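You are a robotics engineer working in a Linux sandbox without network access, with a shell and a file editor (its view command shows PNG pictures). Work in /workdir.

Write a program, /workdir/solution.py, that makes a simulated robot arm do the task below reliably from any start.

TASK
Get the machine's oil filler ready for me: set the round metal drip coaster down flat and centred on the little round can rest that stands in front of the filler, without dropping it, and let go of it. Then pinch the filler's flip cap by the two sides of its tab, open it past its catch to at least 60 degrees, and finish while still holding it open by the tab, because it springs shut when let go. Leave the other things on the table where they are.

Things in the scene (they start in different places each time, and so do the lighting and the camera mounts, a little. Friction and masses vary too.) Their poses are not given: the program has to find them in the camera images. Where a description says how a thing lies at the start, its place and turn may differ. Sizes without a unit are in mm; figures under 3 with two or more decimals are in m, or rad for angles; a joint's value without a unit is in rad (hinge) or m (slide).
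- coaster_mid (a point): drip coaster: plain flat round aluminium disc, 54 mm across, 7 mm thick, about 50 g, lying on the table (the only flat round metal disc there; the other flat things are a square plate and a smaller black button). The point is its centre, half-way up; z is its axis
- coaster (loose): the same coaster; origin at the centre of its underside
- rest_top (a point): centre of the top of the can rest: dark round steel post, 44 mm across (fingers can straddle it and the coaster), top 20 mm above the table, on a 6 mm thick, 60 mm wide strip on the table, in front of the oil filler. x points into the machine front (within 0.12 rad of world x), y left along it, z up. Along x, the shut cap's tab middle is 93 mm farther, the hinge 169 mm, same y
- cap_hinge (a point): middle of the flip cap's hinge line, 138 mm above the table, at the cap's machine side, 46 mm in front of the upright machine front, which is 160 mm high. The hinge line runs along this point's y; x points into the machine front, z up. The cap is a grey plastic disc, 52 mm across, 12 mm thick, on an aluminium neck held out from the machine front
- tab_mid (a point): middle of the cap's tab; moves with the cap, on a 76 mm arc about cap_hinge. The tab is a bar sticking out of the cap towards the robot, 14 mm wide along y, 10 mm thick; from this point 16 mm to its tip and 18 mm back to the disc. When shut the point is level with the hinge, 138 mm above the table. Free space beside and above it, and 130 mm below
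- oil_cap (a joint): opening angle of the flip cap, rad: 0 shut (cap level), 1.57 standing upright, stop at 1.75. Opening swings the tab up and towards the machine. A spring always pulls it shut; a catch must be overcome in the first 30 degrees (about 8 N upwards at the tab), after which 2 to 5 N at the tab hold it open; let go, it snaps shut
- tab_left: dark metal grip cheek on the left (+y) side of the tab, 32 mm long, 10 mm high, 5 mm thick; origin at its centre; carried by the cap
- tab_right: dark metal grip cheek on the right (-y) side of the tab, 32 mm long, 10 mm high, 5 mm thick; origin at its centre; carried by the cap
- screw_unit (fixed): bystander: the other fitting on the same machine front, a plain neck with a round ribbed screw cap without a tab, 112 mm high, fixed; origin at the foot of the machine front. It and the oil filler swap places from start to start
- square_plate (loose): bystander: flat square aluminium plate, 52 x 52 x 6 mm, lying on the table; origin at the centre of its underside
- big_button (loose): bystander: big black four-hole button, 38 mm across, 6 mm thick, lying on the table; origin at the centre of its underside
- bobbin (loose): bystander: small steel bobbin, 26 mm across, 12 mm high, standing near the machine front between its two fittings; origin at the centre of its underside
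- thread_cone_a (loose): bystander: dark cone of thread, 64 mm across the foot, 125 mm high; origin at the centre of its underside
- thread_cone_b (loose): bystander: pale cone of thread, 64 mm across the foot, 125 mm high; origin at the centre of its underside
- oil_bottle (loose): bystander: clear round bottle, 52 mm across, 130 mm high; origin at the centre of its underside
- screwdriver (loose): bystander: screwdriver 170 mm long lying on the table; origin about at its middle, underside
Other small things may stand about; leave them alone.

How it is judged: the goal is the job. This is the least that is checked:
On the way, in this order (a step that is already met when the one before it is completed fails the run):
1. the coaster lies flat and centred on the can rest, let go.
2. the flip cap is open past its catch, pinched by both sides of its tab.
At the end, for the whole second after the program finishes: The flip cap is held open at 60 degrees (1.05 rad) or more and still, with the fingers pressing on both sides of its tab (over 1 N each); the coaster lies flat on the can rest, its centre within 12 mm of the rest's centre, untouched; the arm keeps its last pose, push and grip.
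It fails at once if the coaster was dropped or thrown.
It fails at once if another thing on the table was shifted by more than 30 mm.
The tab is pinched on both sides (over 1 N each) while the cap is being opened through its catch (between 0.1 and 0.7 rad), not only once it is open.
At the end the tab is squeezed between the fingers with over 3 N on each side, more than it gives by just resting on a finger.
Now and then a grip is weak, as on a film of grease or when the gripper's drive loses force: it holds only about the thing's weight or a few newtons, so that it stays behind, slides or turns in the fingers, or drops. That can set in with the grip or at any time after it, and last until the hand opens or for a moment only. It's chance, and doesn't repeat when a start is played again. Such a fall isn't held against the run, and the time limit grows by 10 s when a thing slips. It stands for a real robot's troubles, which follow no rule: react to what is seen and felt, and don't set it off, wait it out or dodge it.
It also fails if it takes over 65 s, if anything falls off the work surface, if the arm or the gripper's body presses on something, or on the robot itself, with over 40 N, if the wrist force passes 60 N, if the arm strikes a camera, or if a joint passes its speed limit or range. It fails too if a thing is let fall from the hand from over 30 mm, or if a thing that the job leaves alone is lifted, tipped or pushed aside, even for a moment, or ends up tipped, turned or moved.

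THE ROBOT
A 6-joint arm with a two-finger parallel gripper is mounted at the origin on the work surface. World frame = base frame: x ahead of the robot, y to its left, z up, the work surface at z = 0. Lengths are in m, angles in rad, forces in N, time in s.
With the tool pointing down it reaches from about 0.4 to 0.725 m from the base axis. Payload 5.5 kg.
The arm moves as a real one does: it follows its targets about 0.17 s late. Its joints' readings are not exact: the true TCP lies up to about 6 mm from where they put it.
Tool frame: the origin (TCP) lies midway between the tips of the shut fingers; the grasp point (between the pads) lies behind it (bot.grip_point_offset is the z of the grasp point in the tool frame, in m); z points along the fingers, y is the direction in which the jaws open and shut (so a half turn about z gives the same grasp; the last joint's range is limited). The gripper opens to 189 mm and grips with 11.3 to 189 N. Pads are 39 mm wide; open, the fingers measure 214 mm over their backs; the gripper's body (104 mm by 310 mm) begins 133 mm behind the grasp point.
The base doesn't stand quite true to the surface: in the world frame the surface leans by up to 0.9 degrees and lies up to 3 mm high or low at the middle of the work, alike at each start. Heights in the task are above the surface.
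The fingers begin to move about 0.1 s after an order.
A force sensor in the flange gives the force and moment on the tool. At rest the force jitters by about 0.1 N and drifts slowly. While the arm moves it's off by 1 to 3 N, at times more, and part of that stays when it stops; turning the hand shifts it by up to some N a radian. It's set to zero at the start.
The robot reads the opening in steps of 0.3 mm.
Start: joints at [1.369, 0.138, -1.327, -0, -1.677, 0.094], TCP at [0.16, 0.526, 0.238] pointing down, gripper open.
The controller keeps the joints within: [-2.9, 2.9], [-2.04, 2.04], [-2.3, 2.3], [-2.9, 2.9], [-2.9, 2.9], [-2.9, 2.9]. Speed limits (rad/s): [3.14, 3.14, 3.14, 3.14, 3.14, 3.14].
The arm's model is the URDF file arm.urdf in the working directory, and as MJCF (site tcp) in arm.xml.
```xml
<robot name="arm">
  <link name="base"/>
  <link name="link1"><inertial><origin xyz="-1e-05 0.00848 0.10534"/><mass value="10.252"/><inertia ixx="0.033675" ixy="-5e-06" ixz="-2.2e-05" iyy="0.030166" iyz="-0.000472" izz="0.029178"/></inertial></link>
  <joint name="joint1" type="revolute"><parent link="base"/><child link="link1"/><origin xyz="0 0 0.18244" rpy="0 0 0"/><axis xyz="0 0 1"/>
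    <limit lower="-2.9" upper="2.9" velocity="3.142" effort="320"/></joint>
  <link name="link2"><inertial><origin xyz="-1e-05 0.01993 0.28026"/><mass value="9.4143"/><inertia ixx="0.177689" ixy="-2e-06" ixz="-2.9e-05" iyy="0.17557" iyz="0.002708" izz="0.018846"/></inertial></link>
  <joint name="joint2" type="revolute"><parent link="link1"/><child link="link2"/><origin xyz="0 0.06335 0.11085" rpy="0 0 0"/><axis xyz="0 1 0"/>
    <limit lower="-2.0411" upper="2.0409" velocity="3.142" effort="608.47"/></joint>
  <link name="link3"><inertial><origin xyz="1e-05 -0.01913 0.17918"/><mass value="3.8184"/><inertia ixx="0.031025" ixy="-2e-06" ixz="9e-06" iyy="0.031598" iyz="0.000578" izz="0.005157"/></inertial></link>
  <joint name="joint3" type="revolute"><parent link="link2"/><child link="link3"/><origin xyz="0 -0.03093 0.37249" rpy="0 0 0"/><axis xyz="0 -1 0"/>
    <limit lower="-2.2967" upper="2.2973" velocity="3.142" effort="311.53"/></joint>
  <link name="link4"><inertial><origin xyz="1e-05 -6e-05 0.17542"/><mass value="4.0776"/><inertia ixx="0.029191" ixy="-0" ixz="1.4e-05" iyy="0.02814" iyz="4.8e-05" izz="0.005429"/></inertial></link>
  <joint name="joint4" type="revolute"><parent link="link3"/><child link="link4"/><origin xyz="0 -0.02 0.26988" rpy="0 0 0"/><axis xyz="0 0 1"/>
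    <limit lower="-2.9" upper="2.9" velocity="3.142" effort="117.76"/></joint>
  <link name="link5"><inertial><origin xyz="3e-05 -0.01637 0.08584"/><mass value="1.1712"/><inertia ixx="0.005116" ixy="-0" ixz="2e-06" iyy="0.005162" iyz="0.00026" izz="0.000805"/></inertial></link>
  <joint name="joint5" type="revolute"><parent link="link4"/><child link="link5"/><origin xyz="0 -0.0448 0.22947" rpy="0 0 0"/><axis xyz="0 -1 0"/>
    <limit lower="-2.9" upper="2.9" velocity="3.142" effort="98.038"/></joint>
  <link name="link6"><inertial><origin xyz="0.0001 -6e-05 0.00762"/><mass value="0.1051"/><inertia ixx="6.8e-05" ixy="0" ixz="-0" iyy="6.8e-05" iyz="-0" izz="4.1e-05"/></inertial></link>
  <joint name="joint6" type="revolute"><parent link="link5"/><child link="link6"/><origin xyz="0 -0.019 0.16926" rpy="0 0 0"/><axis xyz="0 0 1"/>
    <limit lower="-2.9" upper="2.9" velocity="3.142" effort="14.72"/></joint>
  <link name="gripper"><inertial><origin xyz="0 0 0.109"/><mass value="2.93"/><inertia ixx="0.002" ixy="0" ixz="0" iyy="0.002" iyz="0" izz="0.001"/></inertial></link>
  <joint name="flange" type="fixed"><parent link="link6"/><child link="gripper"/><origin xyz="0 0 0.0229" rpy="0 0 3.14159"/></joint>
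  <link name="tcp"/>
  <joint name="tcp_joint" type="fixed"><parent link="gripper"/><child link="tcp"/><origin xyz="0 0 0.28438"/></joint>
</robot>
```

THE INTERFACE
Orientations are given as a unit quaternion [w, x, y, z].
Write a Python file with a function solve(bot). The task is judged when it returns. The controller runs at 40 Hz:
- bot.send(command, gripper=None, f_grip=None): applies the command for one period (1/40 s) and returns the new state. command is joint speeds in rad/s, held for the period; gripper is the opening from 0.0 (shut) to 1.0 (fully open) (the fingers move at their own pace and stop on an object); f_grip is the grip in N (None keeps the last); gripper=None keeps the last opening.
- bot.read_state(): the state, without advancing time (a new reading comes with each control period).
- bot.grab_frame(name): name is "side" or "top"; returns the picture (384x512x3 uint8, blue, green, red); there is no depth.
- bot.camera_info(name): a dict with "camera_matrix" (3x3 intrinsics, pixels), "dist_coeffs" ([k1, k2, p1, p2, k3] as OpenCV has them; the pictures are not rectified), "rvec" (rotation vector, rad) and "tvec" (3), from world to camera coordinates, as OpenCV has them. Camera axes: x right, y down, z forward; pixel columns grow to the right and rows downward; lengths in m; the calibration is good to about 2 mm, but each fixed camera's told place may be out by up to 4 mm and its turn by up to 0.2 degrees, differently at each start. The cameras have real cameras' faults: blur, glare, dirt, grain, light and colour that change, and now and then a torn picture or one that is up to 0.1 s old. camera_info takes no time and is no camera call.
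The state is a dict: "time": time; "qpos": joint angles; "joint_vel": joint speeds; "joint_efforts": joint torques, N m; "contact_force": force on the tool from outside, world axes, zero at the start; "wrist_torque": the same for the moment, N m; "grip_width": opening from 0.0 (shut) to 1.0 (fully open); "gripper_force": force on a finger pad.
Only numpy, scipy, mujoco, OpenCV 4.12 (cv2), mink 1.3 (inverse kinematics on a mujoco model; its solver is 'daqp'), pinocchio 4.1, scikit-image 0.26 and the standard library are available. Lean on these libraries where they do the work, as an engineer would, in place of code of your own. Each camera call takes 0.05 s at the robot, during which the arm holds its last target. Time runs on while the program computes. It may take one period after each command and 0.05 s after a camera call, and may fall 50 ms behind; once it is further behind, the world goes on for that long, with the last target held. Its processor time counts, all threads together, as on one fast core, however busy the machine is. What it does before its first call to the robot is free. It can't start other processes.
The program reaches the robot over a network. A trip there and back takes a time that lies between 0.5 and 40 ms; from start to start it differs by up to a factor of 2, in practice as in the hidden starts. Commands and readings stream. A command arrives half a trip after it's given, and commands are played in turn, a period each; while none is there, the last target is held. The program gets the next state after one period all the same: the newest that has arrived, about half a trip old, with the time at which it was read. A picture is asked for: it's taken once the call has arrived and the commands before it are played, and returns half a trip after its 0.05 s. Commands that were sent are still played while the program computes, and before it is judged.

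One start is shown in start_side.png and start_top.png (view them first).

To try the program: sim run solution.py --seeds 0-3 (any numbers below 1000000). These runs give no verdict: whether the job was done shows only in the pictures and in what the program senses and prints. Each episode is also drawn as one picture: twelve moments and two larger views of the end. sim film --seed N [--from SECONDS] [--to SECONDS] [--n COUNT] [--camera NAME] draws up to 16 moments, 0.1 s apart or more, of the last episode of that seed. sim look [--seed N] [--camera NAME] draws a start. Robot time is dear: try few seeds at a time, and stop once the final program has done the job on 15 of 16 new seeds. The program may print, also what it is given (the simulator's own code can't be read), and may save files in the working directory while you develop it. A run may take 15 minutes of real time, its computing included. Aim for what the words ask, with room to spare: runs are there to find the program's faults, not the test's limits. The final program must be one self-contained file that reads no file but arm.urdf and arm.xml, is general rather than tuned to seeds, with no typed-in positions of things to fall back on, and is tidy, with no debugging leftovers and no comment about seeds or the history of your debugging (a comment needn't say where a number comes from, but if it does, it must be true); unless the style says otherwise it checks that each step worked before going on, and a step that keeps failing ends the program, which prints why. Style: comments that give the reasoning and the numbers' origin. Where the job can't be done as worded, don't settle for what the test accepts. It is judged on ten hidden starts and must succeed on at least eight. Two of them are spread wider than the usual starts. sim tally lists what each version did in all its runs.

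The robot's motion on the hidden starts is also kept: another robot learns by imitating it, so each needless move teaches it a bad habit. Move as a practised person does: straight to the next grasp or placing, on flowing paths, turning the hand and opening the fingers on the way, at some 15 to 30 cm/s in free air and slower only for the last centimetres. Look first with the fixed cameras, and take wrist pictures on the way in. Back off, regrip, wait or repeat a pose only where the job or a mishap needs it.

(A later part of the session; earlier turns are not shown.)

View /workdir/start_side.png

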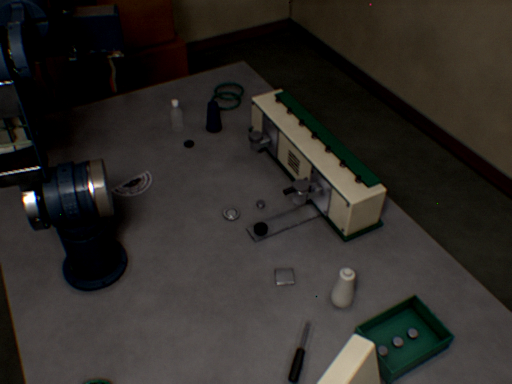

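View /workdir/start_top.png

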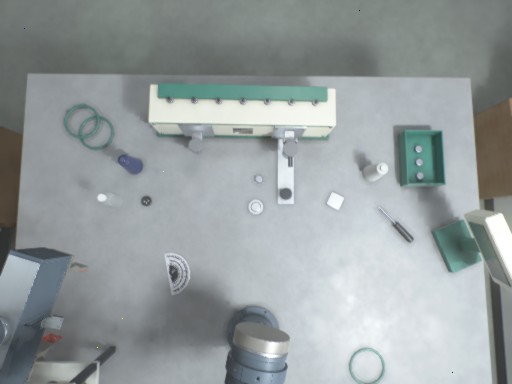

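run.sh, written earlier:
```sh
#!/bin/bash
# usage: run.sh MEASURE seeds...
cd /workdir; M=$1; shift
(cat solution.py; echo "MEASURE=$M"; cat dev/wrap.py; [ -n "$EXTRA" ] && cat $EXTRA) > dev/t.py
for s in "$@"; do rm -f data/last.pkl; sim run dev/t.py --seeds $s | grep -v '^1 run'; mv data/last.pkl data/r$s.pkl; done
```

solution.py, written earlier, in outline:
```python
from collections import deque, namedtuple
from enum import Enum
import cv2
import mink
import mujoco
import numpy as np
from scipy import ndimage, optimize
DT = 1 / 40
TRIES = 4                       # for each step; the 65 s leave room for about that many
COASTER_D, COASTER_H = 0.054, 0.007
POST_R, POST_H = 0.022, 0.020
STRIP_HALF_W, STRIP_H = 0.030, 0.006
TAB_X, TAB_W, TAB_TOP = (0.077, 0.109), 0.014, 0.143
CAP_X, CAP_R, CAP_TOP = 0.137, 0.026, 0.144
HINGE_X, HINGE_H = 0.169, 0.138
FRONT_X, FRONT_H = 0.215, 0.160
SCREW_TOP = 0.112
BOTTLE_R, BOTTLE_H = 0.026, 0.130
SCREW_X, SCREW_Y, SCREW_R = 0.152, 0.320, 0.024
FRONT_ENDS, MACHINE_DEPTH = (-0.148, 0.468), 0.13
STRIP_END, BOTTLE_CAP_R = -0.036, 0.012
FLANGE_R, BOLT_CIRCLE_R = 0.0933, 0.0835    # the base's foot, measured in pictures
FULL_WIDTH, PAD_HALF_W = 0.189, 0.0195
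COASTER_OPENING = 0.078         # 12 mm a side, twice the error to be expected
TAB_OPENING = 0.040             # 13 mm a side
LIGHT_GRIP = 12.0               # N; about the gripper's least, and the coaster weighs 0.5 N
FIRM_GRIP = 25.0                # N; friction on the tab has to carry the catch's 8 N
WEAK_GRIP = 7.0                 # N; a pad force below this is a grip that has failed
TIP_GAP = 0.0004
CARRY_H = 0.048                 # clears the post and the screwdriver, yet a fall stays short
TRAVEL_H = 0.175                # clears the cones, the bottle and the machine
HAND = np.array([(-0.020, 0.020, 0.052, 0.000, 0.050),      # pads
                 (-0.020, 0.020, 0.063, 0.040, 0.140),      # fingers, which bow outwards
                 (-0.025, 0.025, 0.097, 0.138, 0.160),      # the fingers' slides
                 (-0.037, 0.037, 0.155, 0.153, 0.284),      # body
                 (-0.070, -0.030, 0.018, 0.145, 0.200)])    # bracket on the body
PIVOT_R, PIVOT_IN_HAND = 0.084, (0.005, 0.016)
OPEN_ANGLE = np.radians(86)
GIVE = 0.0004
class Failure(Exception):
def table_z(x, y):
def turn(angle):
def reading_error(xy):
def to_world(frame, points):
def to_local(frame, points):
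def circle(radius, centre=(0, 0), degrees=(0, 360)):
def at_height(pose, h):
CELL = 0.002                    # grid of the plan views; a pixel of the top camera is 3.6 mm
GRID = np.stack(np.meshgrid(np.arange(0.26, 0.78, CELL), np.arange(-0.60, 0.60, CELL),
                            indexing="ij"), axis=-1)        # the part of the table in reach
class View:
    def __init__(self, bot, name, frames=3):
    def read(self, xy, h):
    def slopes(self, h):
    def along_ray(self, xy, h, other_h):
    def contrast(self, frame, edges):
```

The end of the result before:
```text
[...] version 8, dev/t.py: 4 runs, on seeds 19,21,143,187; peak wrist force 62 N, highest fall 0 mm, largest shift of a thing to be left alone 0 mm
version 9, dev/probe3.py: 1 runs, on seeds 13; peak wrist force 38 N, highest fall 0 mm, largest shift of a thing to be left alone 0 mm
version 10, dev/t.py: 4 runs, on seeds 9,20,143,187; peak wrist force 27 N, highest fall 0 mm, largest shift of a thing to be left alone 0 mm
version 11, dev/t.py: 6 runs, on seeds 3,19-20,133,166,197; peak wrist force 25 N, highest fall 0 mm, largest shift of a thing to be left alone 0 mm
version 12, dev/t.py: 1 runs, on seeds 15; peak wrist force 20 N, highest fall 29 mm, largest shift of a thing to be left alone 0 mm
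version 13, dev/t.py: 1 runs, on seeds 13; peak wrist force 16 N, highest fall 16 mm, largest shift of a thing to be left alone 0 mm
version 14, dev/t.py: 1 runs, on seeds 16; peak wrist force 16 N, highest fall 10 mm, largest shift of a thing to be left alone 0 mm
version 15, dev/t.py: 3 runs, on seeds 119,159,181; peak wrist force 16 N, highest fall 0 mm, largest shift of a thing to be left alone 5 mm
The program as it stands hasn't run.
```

```bash
cd /workdir && cat dev/run.sh; ls; ls dev data | head -150; sim --help; sim tally --help
```

```bash
cd /workdir && grep -l "shift" /tmp/bash_jobs.*/*/stdout 2>/dev/null | xargs ls -t | head -8; cat dev/diff.py; cat dev/off.py; cat dev/show.py
```

```text
#!/bin/bash
# usage: run.sh MEASURE seeds...
cd /workdir; M=$1; shift
(cat solution.py; echo "MEASURE=$M"; cat dev/wrap.py; [ -n "$EXTRA" ] && cat $EXTRA) > dev/t.py
for s in "$@"; do rm -f data/last.pkl; sim run dev/t.py --seeds $s | grep -v '^1 run'; mv data/last.pkl data/r$s.pkl; done
arm.urdf
arm.xml
data
dev
pics
solution.py
start_side.png
start_top.png
data:
base.npy
fit.pkl
look
probe.pkl
r119.pkl
r12.pkl
r13.pkl
r133.pkl
r143.pkl
r15.pkl
r159.pkl
r16.pkl
r166.pkl
r181.pkl
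r187.pkl
r19.pkl
r197.pkl
r20.pkl
r21.pkl
r3.pkl
r9.pkl
s0.pkl
s1.pkl
s10.pkl
s11.pkl
s115.pkl
s118.pkl
s12.pkl
s13.pkl
s133.pkl
s14.pkl
s143.pkl
s15.pkl
s16.pkl
s163.pkl
s166.pkl
s17.pkl
s18.pkl
s187.pkl
s188.pkl
s19.pkl
s197.pkl
s2.pkl
s20.pkl
s209.pkl
s21.pkl
s22.pkl
s23.pkl
s3.pkl
s4.pkl
s5.pkl
s6.pkl
s7.pkl
s8.pkl
s9.pkl
stress.npy

dev:
cap.py
cover.py
diff.py
inject.py
mont.py
off.py
per.py
pics.py
plot.py
probe.py
probe2.py
probe3.py
run.sh
show.py
stress.py
stress2.py
sum.py
t.py
u.py
wrap.py
usage: sim [-h] {run,look,film,tally} ...

positional arguments:
  {run,look,film,tally}

options:
  -h, --help            show this help message and exit
usage: sim tally [-h] [program]

positional arguments:
  program

options:
  -h, --help  show this help message and exit
```

```text
dev
data
pics
solution.py
arm.urdf
arm.xml
start_side.png
start_top.png
import sys,pickle,cv2,numpy as np
r=[]
for s in sys.argv[1:]:
    D=pickle.load(open(f'/workdir/data/r{s}.pkl','rb')); T=[cv2.cvtColor(f,6).astype('f4') for c,k,f in D['pics'] if c=='top']
    a,b=np.median(T[:3],0),np.median(T[-3:],0); hp=lambda i:np.log(i+12)-cv2.GaussianBlur(np.log(i+12),(0,0),4)
    o=np.clip(128+np.dstack([hp(a),hp(a),hp(b)])*500,0,255).astype('u1')[110:270,80:460]; o=cv2.resize(o,None,fx=1.7,fy=1.7); cv2.putText(o,s,(3,18),0,.6,(0,255,255),2); r.append(o)
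cv2.imwrite('/tmp/p.png',np.vstack([np.hstack(r[i:i+3]) for i in range(0,len(r),3)]))
import sys,time,glob; sys.path[:0]=['/workdir/dev','/workdir']
from u import load; from solution import *
import solution as S
class B:
    def __init__(s,d): s.d=d; s.i=0
    def camera_info(s,n): return s.d[n+'_info']
    def grab_frame(s,n): s.i+=1; return s.d[n][s.i%len(s.d[n])]
class A: target=np.array([.16,.526,.24,1.275,0])
def gap(sc,p): return .03*(1-np.sqrt(sc.crowding(p,.03)))*1e3
if __name__=='__main__':
  for s in map(int,sys.argv[1:]):
    b=B(load(s)); t=time.process_time(); sc,top,f=survey(b); g=plan_grasp(top,sc,*f,1.275); r=approach(A,sc,g.pose)
    print(s,sc.frame.round(3),(sc.top_error*1e3).round(1),(to_local(sc.frame,f[0])*1e3).round(),f[1],'yaw',round(np.degrees(g.pose[3]-sc.frame[2])),g.ahead,g.pose[4].round(2),'gap %.1f route %.1f n %d'%(gap(sc,g.pose),min(gap(sc,p) for p in r),len(r)),'t %.2f'%(time.process_time()-t))
import sys,pickle; sys.path[:0]=['/workdir/dev','/workdir']
from plot import *; from probe import fk; from solution import *
D=pickle.load(open(f'/workdir/data/r{sys.argv[1]}.pkl','rb')); L=D['log']; fr=D['scene']['frame']
t=np.array([l['time'] for l in L]); P=np.array([fk(l['qpos'])[0] for l in L]); P[:,2]-=table_z(P[:,0],P[:,1]); P[:,:2]+=np.array([reading_error(p) for p in P]); T=np.array([l['target'][:3] for l in L])
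P[:,:2]=to_local(fr,P[:,:2]); T[:,:2]=to_local(fr,T[:,:2]); F=np.array([l['contact_force'] for l in L]); F[:,:2]=F[:,:2]@turn(fr[2])
W=np.array([l['grip_width']*189 for l in L]); G=np.array([l['gripper_force'] for l in L]); V=np.linalg.norm(np.gradient(P,t,axis=0),axis=1)
if __name__=='__main__':
  n=(D['n'] or len(L))+40; k=slice(0,n)
  cv2.imwrite('/tmp/o.png',np.vstack([panel(t[k],ys,ti,w=1500) for ys,ti in [(P[k].T*1e3,'xyz'),([V[k]*1e3],'speed'),(F[k].T,'F'),([np.minimum(W[k],90),G[k]],'w,g')]]))
  np.set_printoptions(precision=1,suppress=True,linewidth=200)
  for a in sys.argv[2:]:
    t0,t1,st=map(float,a.split(':'))
    for i in np.where((t>=t0)&(t<=t1))[0][::int(st)]: print('%.2f'%t[i],L[i]['fn'][-1][:8],T[i]*1e3,P[i]*1e3,F[i],'%.1f %.1f'%(W[i],G[i]))
```

```bash
cd /workdir && ls -t pics | head -20; python dev/off.py 2>/dev/null; cat > /tmp/z.py <<'E'
import sys,pickle,cv2,numpy as np
sys.path[:0]=['/workdir/dev','/workdir']
from solution import *
rows=[]
for s in sys.argv[1:]:
    D=pickle.load(open(f'/workdir/data/r{s}.pkl','rb')); print(s,D.keys(),[(c,k) for c,k,f in D['pics']], D['scene'].keys() if isinstance(D['scene'],dict) else '')
E
python /tmp/z.py 119 159 181; cat dev/wrap.py; cat dev/u.py
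```

```text
film_62_181.png
film_61_119.png
film_60_159.png
film_59_16.png
film_58_13.png
film_57_15.png
film_56_3.png
film_55_133.png
film_54_197.png
film_53_166.png
film_52_19.png
film_51_20.png
film_50_9.png
film_49_20.png
film_48_187.png
film_47_143.png
film_46_13.png
part_0_143.png
film_45_21.png
film_44_19.png
119 dict_keys(['log', 'n', 'pics', 'info', 'scene']) [('top', 0), ('top', 0), ('top', 0), ('side', 0), ('side', 0), ('side', 0), ('side', 434), ('side', 593), ('side', 593), ('top', 593), ('top', 684), ('top', 684), ('top', 684)] dict_keys(['from_top', 'from_side', 'bare_post', 'frame', 'top_error', 'mirror', 'caps', 'obstacles'])
159 dict_keys(['log', 'n', 'pics', 'info', 'scene']) [('top', 0), ('top', 0), ('top', 0), ('side', 0), ('side', 0), ('side', 0), ('side', 308), ('side', 468), ('side', 468), ('top', 468), ('top', 573), ('top', 573), ('top', 573)] dict_keys(['from_top', 'from_side', 'bare_post', 'frame', 'top_error', 'mirror', 'caps', 'obstacles'])
181 dict_keys(['log', 'n', 'pics', 'info', 'scene']) [('top', 0), ('top', 0), ('top', 0), ('side', 0), ('side', 0), ('side', 0), ('side', 448), ('side', 607), ('side', 607), ('top', 607), ('top', 684), ('top', 684), ('top', 684)] dict_keys(['from_top', 'from_side', 'bare_post', 'frame', 'top_error', 'mirror', 'caps', 'obstacles'])

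# ---- development wrapper ----
import pickle, sys
_solve=solve
class _Spy:
    def __init__(s,b): s.b=b; s.log=[]; s.pics=[]; s.grip_point_offset=b.grip_point_offset; s.arm=None; s.scene=None
    def send(s,c,g=None,f=None):
        st=s.b.send(c,g,f); fr=sys._getframe(1); names=[]
        if fr.f_code.co_name=='_faulty': fr=fr.f_back
        arm=fr.f_locals.get('self'); s.arm=arm
        while fr and fr.f_code.co_name!='solve':
            names.append(fr.f_code.co_name); sc=fr.f_locals.get('scene')
            if sc is not None: s.scene=sc
            fr=fr.f_back
        s.log.append(dict(st,cmd=np.array(c),g=g,target=arm.target.copy(),fn=names))
        if np.linalg.norm(st['contact_force'])>30 and not hasattr(s,'dumped'):
            s.dumped=1; pickle.dump(dict(log=s.log,n=None,pics=s.pics,info={c:s.b.camera_info(c) for c in ['top','side']},scene=dict(s.scene.__dict__)),open('/workdir/data/last.pkl','wb'))
        return st
    def read_state(s): return s.b.read_state()
    def camera_info(s,n): return s.b.camera_info(n)
    def grab_frame(s,n):
        f=s.b.grab_frame(n); s.pics.append((n,len(s.log),f)); return f
def solve(bot):
    spy=_Spy(bot); n=None
    try:
        _solve(spy)
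    finally:
        def save(): pickle.dump(dict(log=spy.log,n=n,pics=spy.pics,info={c:bot.camera_info(c) for c in ['top','side']},scene=dict(spy.scene.__dict__) if spy.scene else None),open('/workdir/data/last.pkl','wb'))
        save()
    n=len(spy.log); arm=spy.arm
    arm.wait(1.0); spy.grab_frame('side'); spy.grab_frame('side'); spy.grab_frame('top'); save()
    if MEASURE:
        arm.release(.05); t=arm.target
        sc=spy.scene
    if MEASURE>1:
        g=sc.pose(.049,0,.128)
        for p in route(t,[sc.pose(.04,0,.19)],g): arm.step(p,.05 if arm.pose[2]>.17 else 0.)
        arm.wait(.2)
        for i in range(90):
            arm.nudge(np.r_[turn(sc.frame[2])[:,0]*.01*DT,0])
            if np.linalg.norm(arm.forces[-1]-arm.forces[0])>3.5: break
        print('tab tip is %.1f mm farther than believed'%((to_local(sc.frame,arm.pose[:2])[0]+.0195-.077)*1e3)); t=arm.target
    if MEASURE:
        for p in route(t,[t+(-.05,0,.02,0,0)],np.array([.25,.45,.27,.6,0]),radius=.08,speed=.45,end_speed=.1): arm.step(p)
        arm.wait(.2)
        for _ in range(3): spy.grab_frame('top')
        save()
import pickle,cv2,numpy as np
def load(s): return pickle.load(open(f'/workdir/data/s{s}.pkl','rb'))
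def proj(info,P):
    R=cv2.Rodrigues(info['rvec'])[0]; c=P@R.T+info['tvec']; K=info['camera_matrix']
    return np.stack([K[0,0]*c[...,0]/c[...,2]+K[0,2],K[1,1]*c[...,1]/c[...,2]+K[1,2]],-1)
def ortho(img,info,z,x0=.3,x1=.95,y0=-.6,y1=.6,res=.001):
    X,Y=np.meshgrid(np.arange(x1,x0,-res),np.arange(y1,y0,-res),indexing='ij')
    uv=proj(info,np.stack([X,Y,np.full_like(X,z)],-1)).astype('f4')
    return cv2.remap(img,uv[...,0],uv[...,1],cv2.INTER_CUBIC)
def campos(info):
    R=cv2.Rodrigues(info['rvec'])[0]; return -R.T@info['tvec']
```

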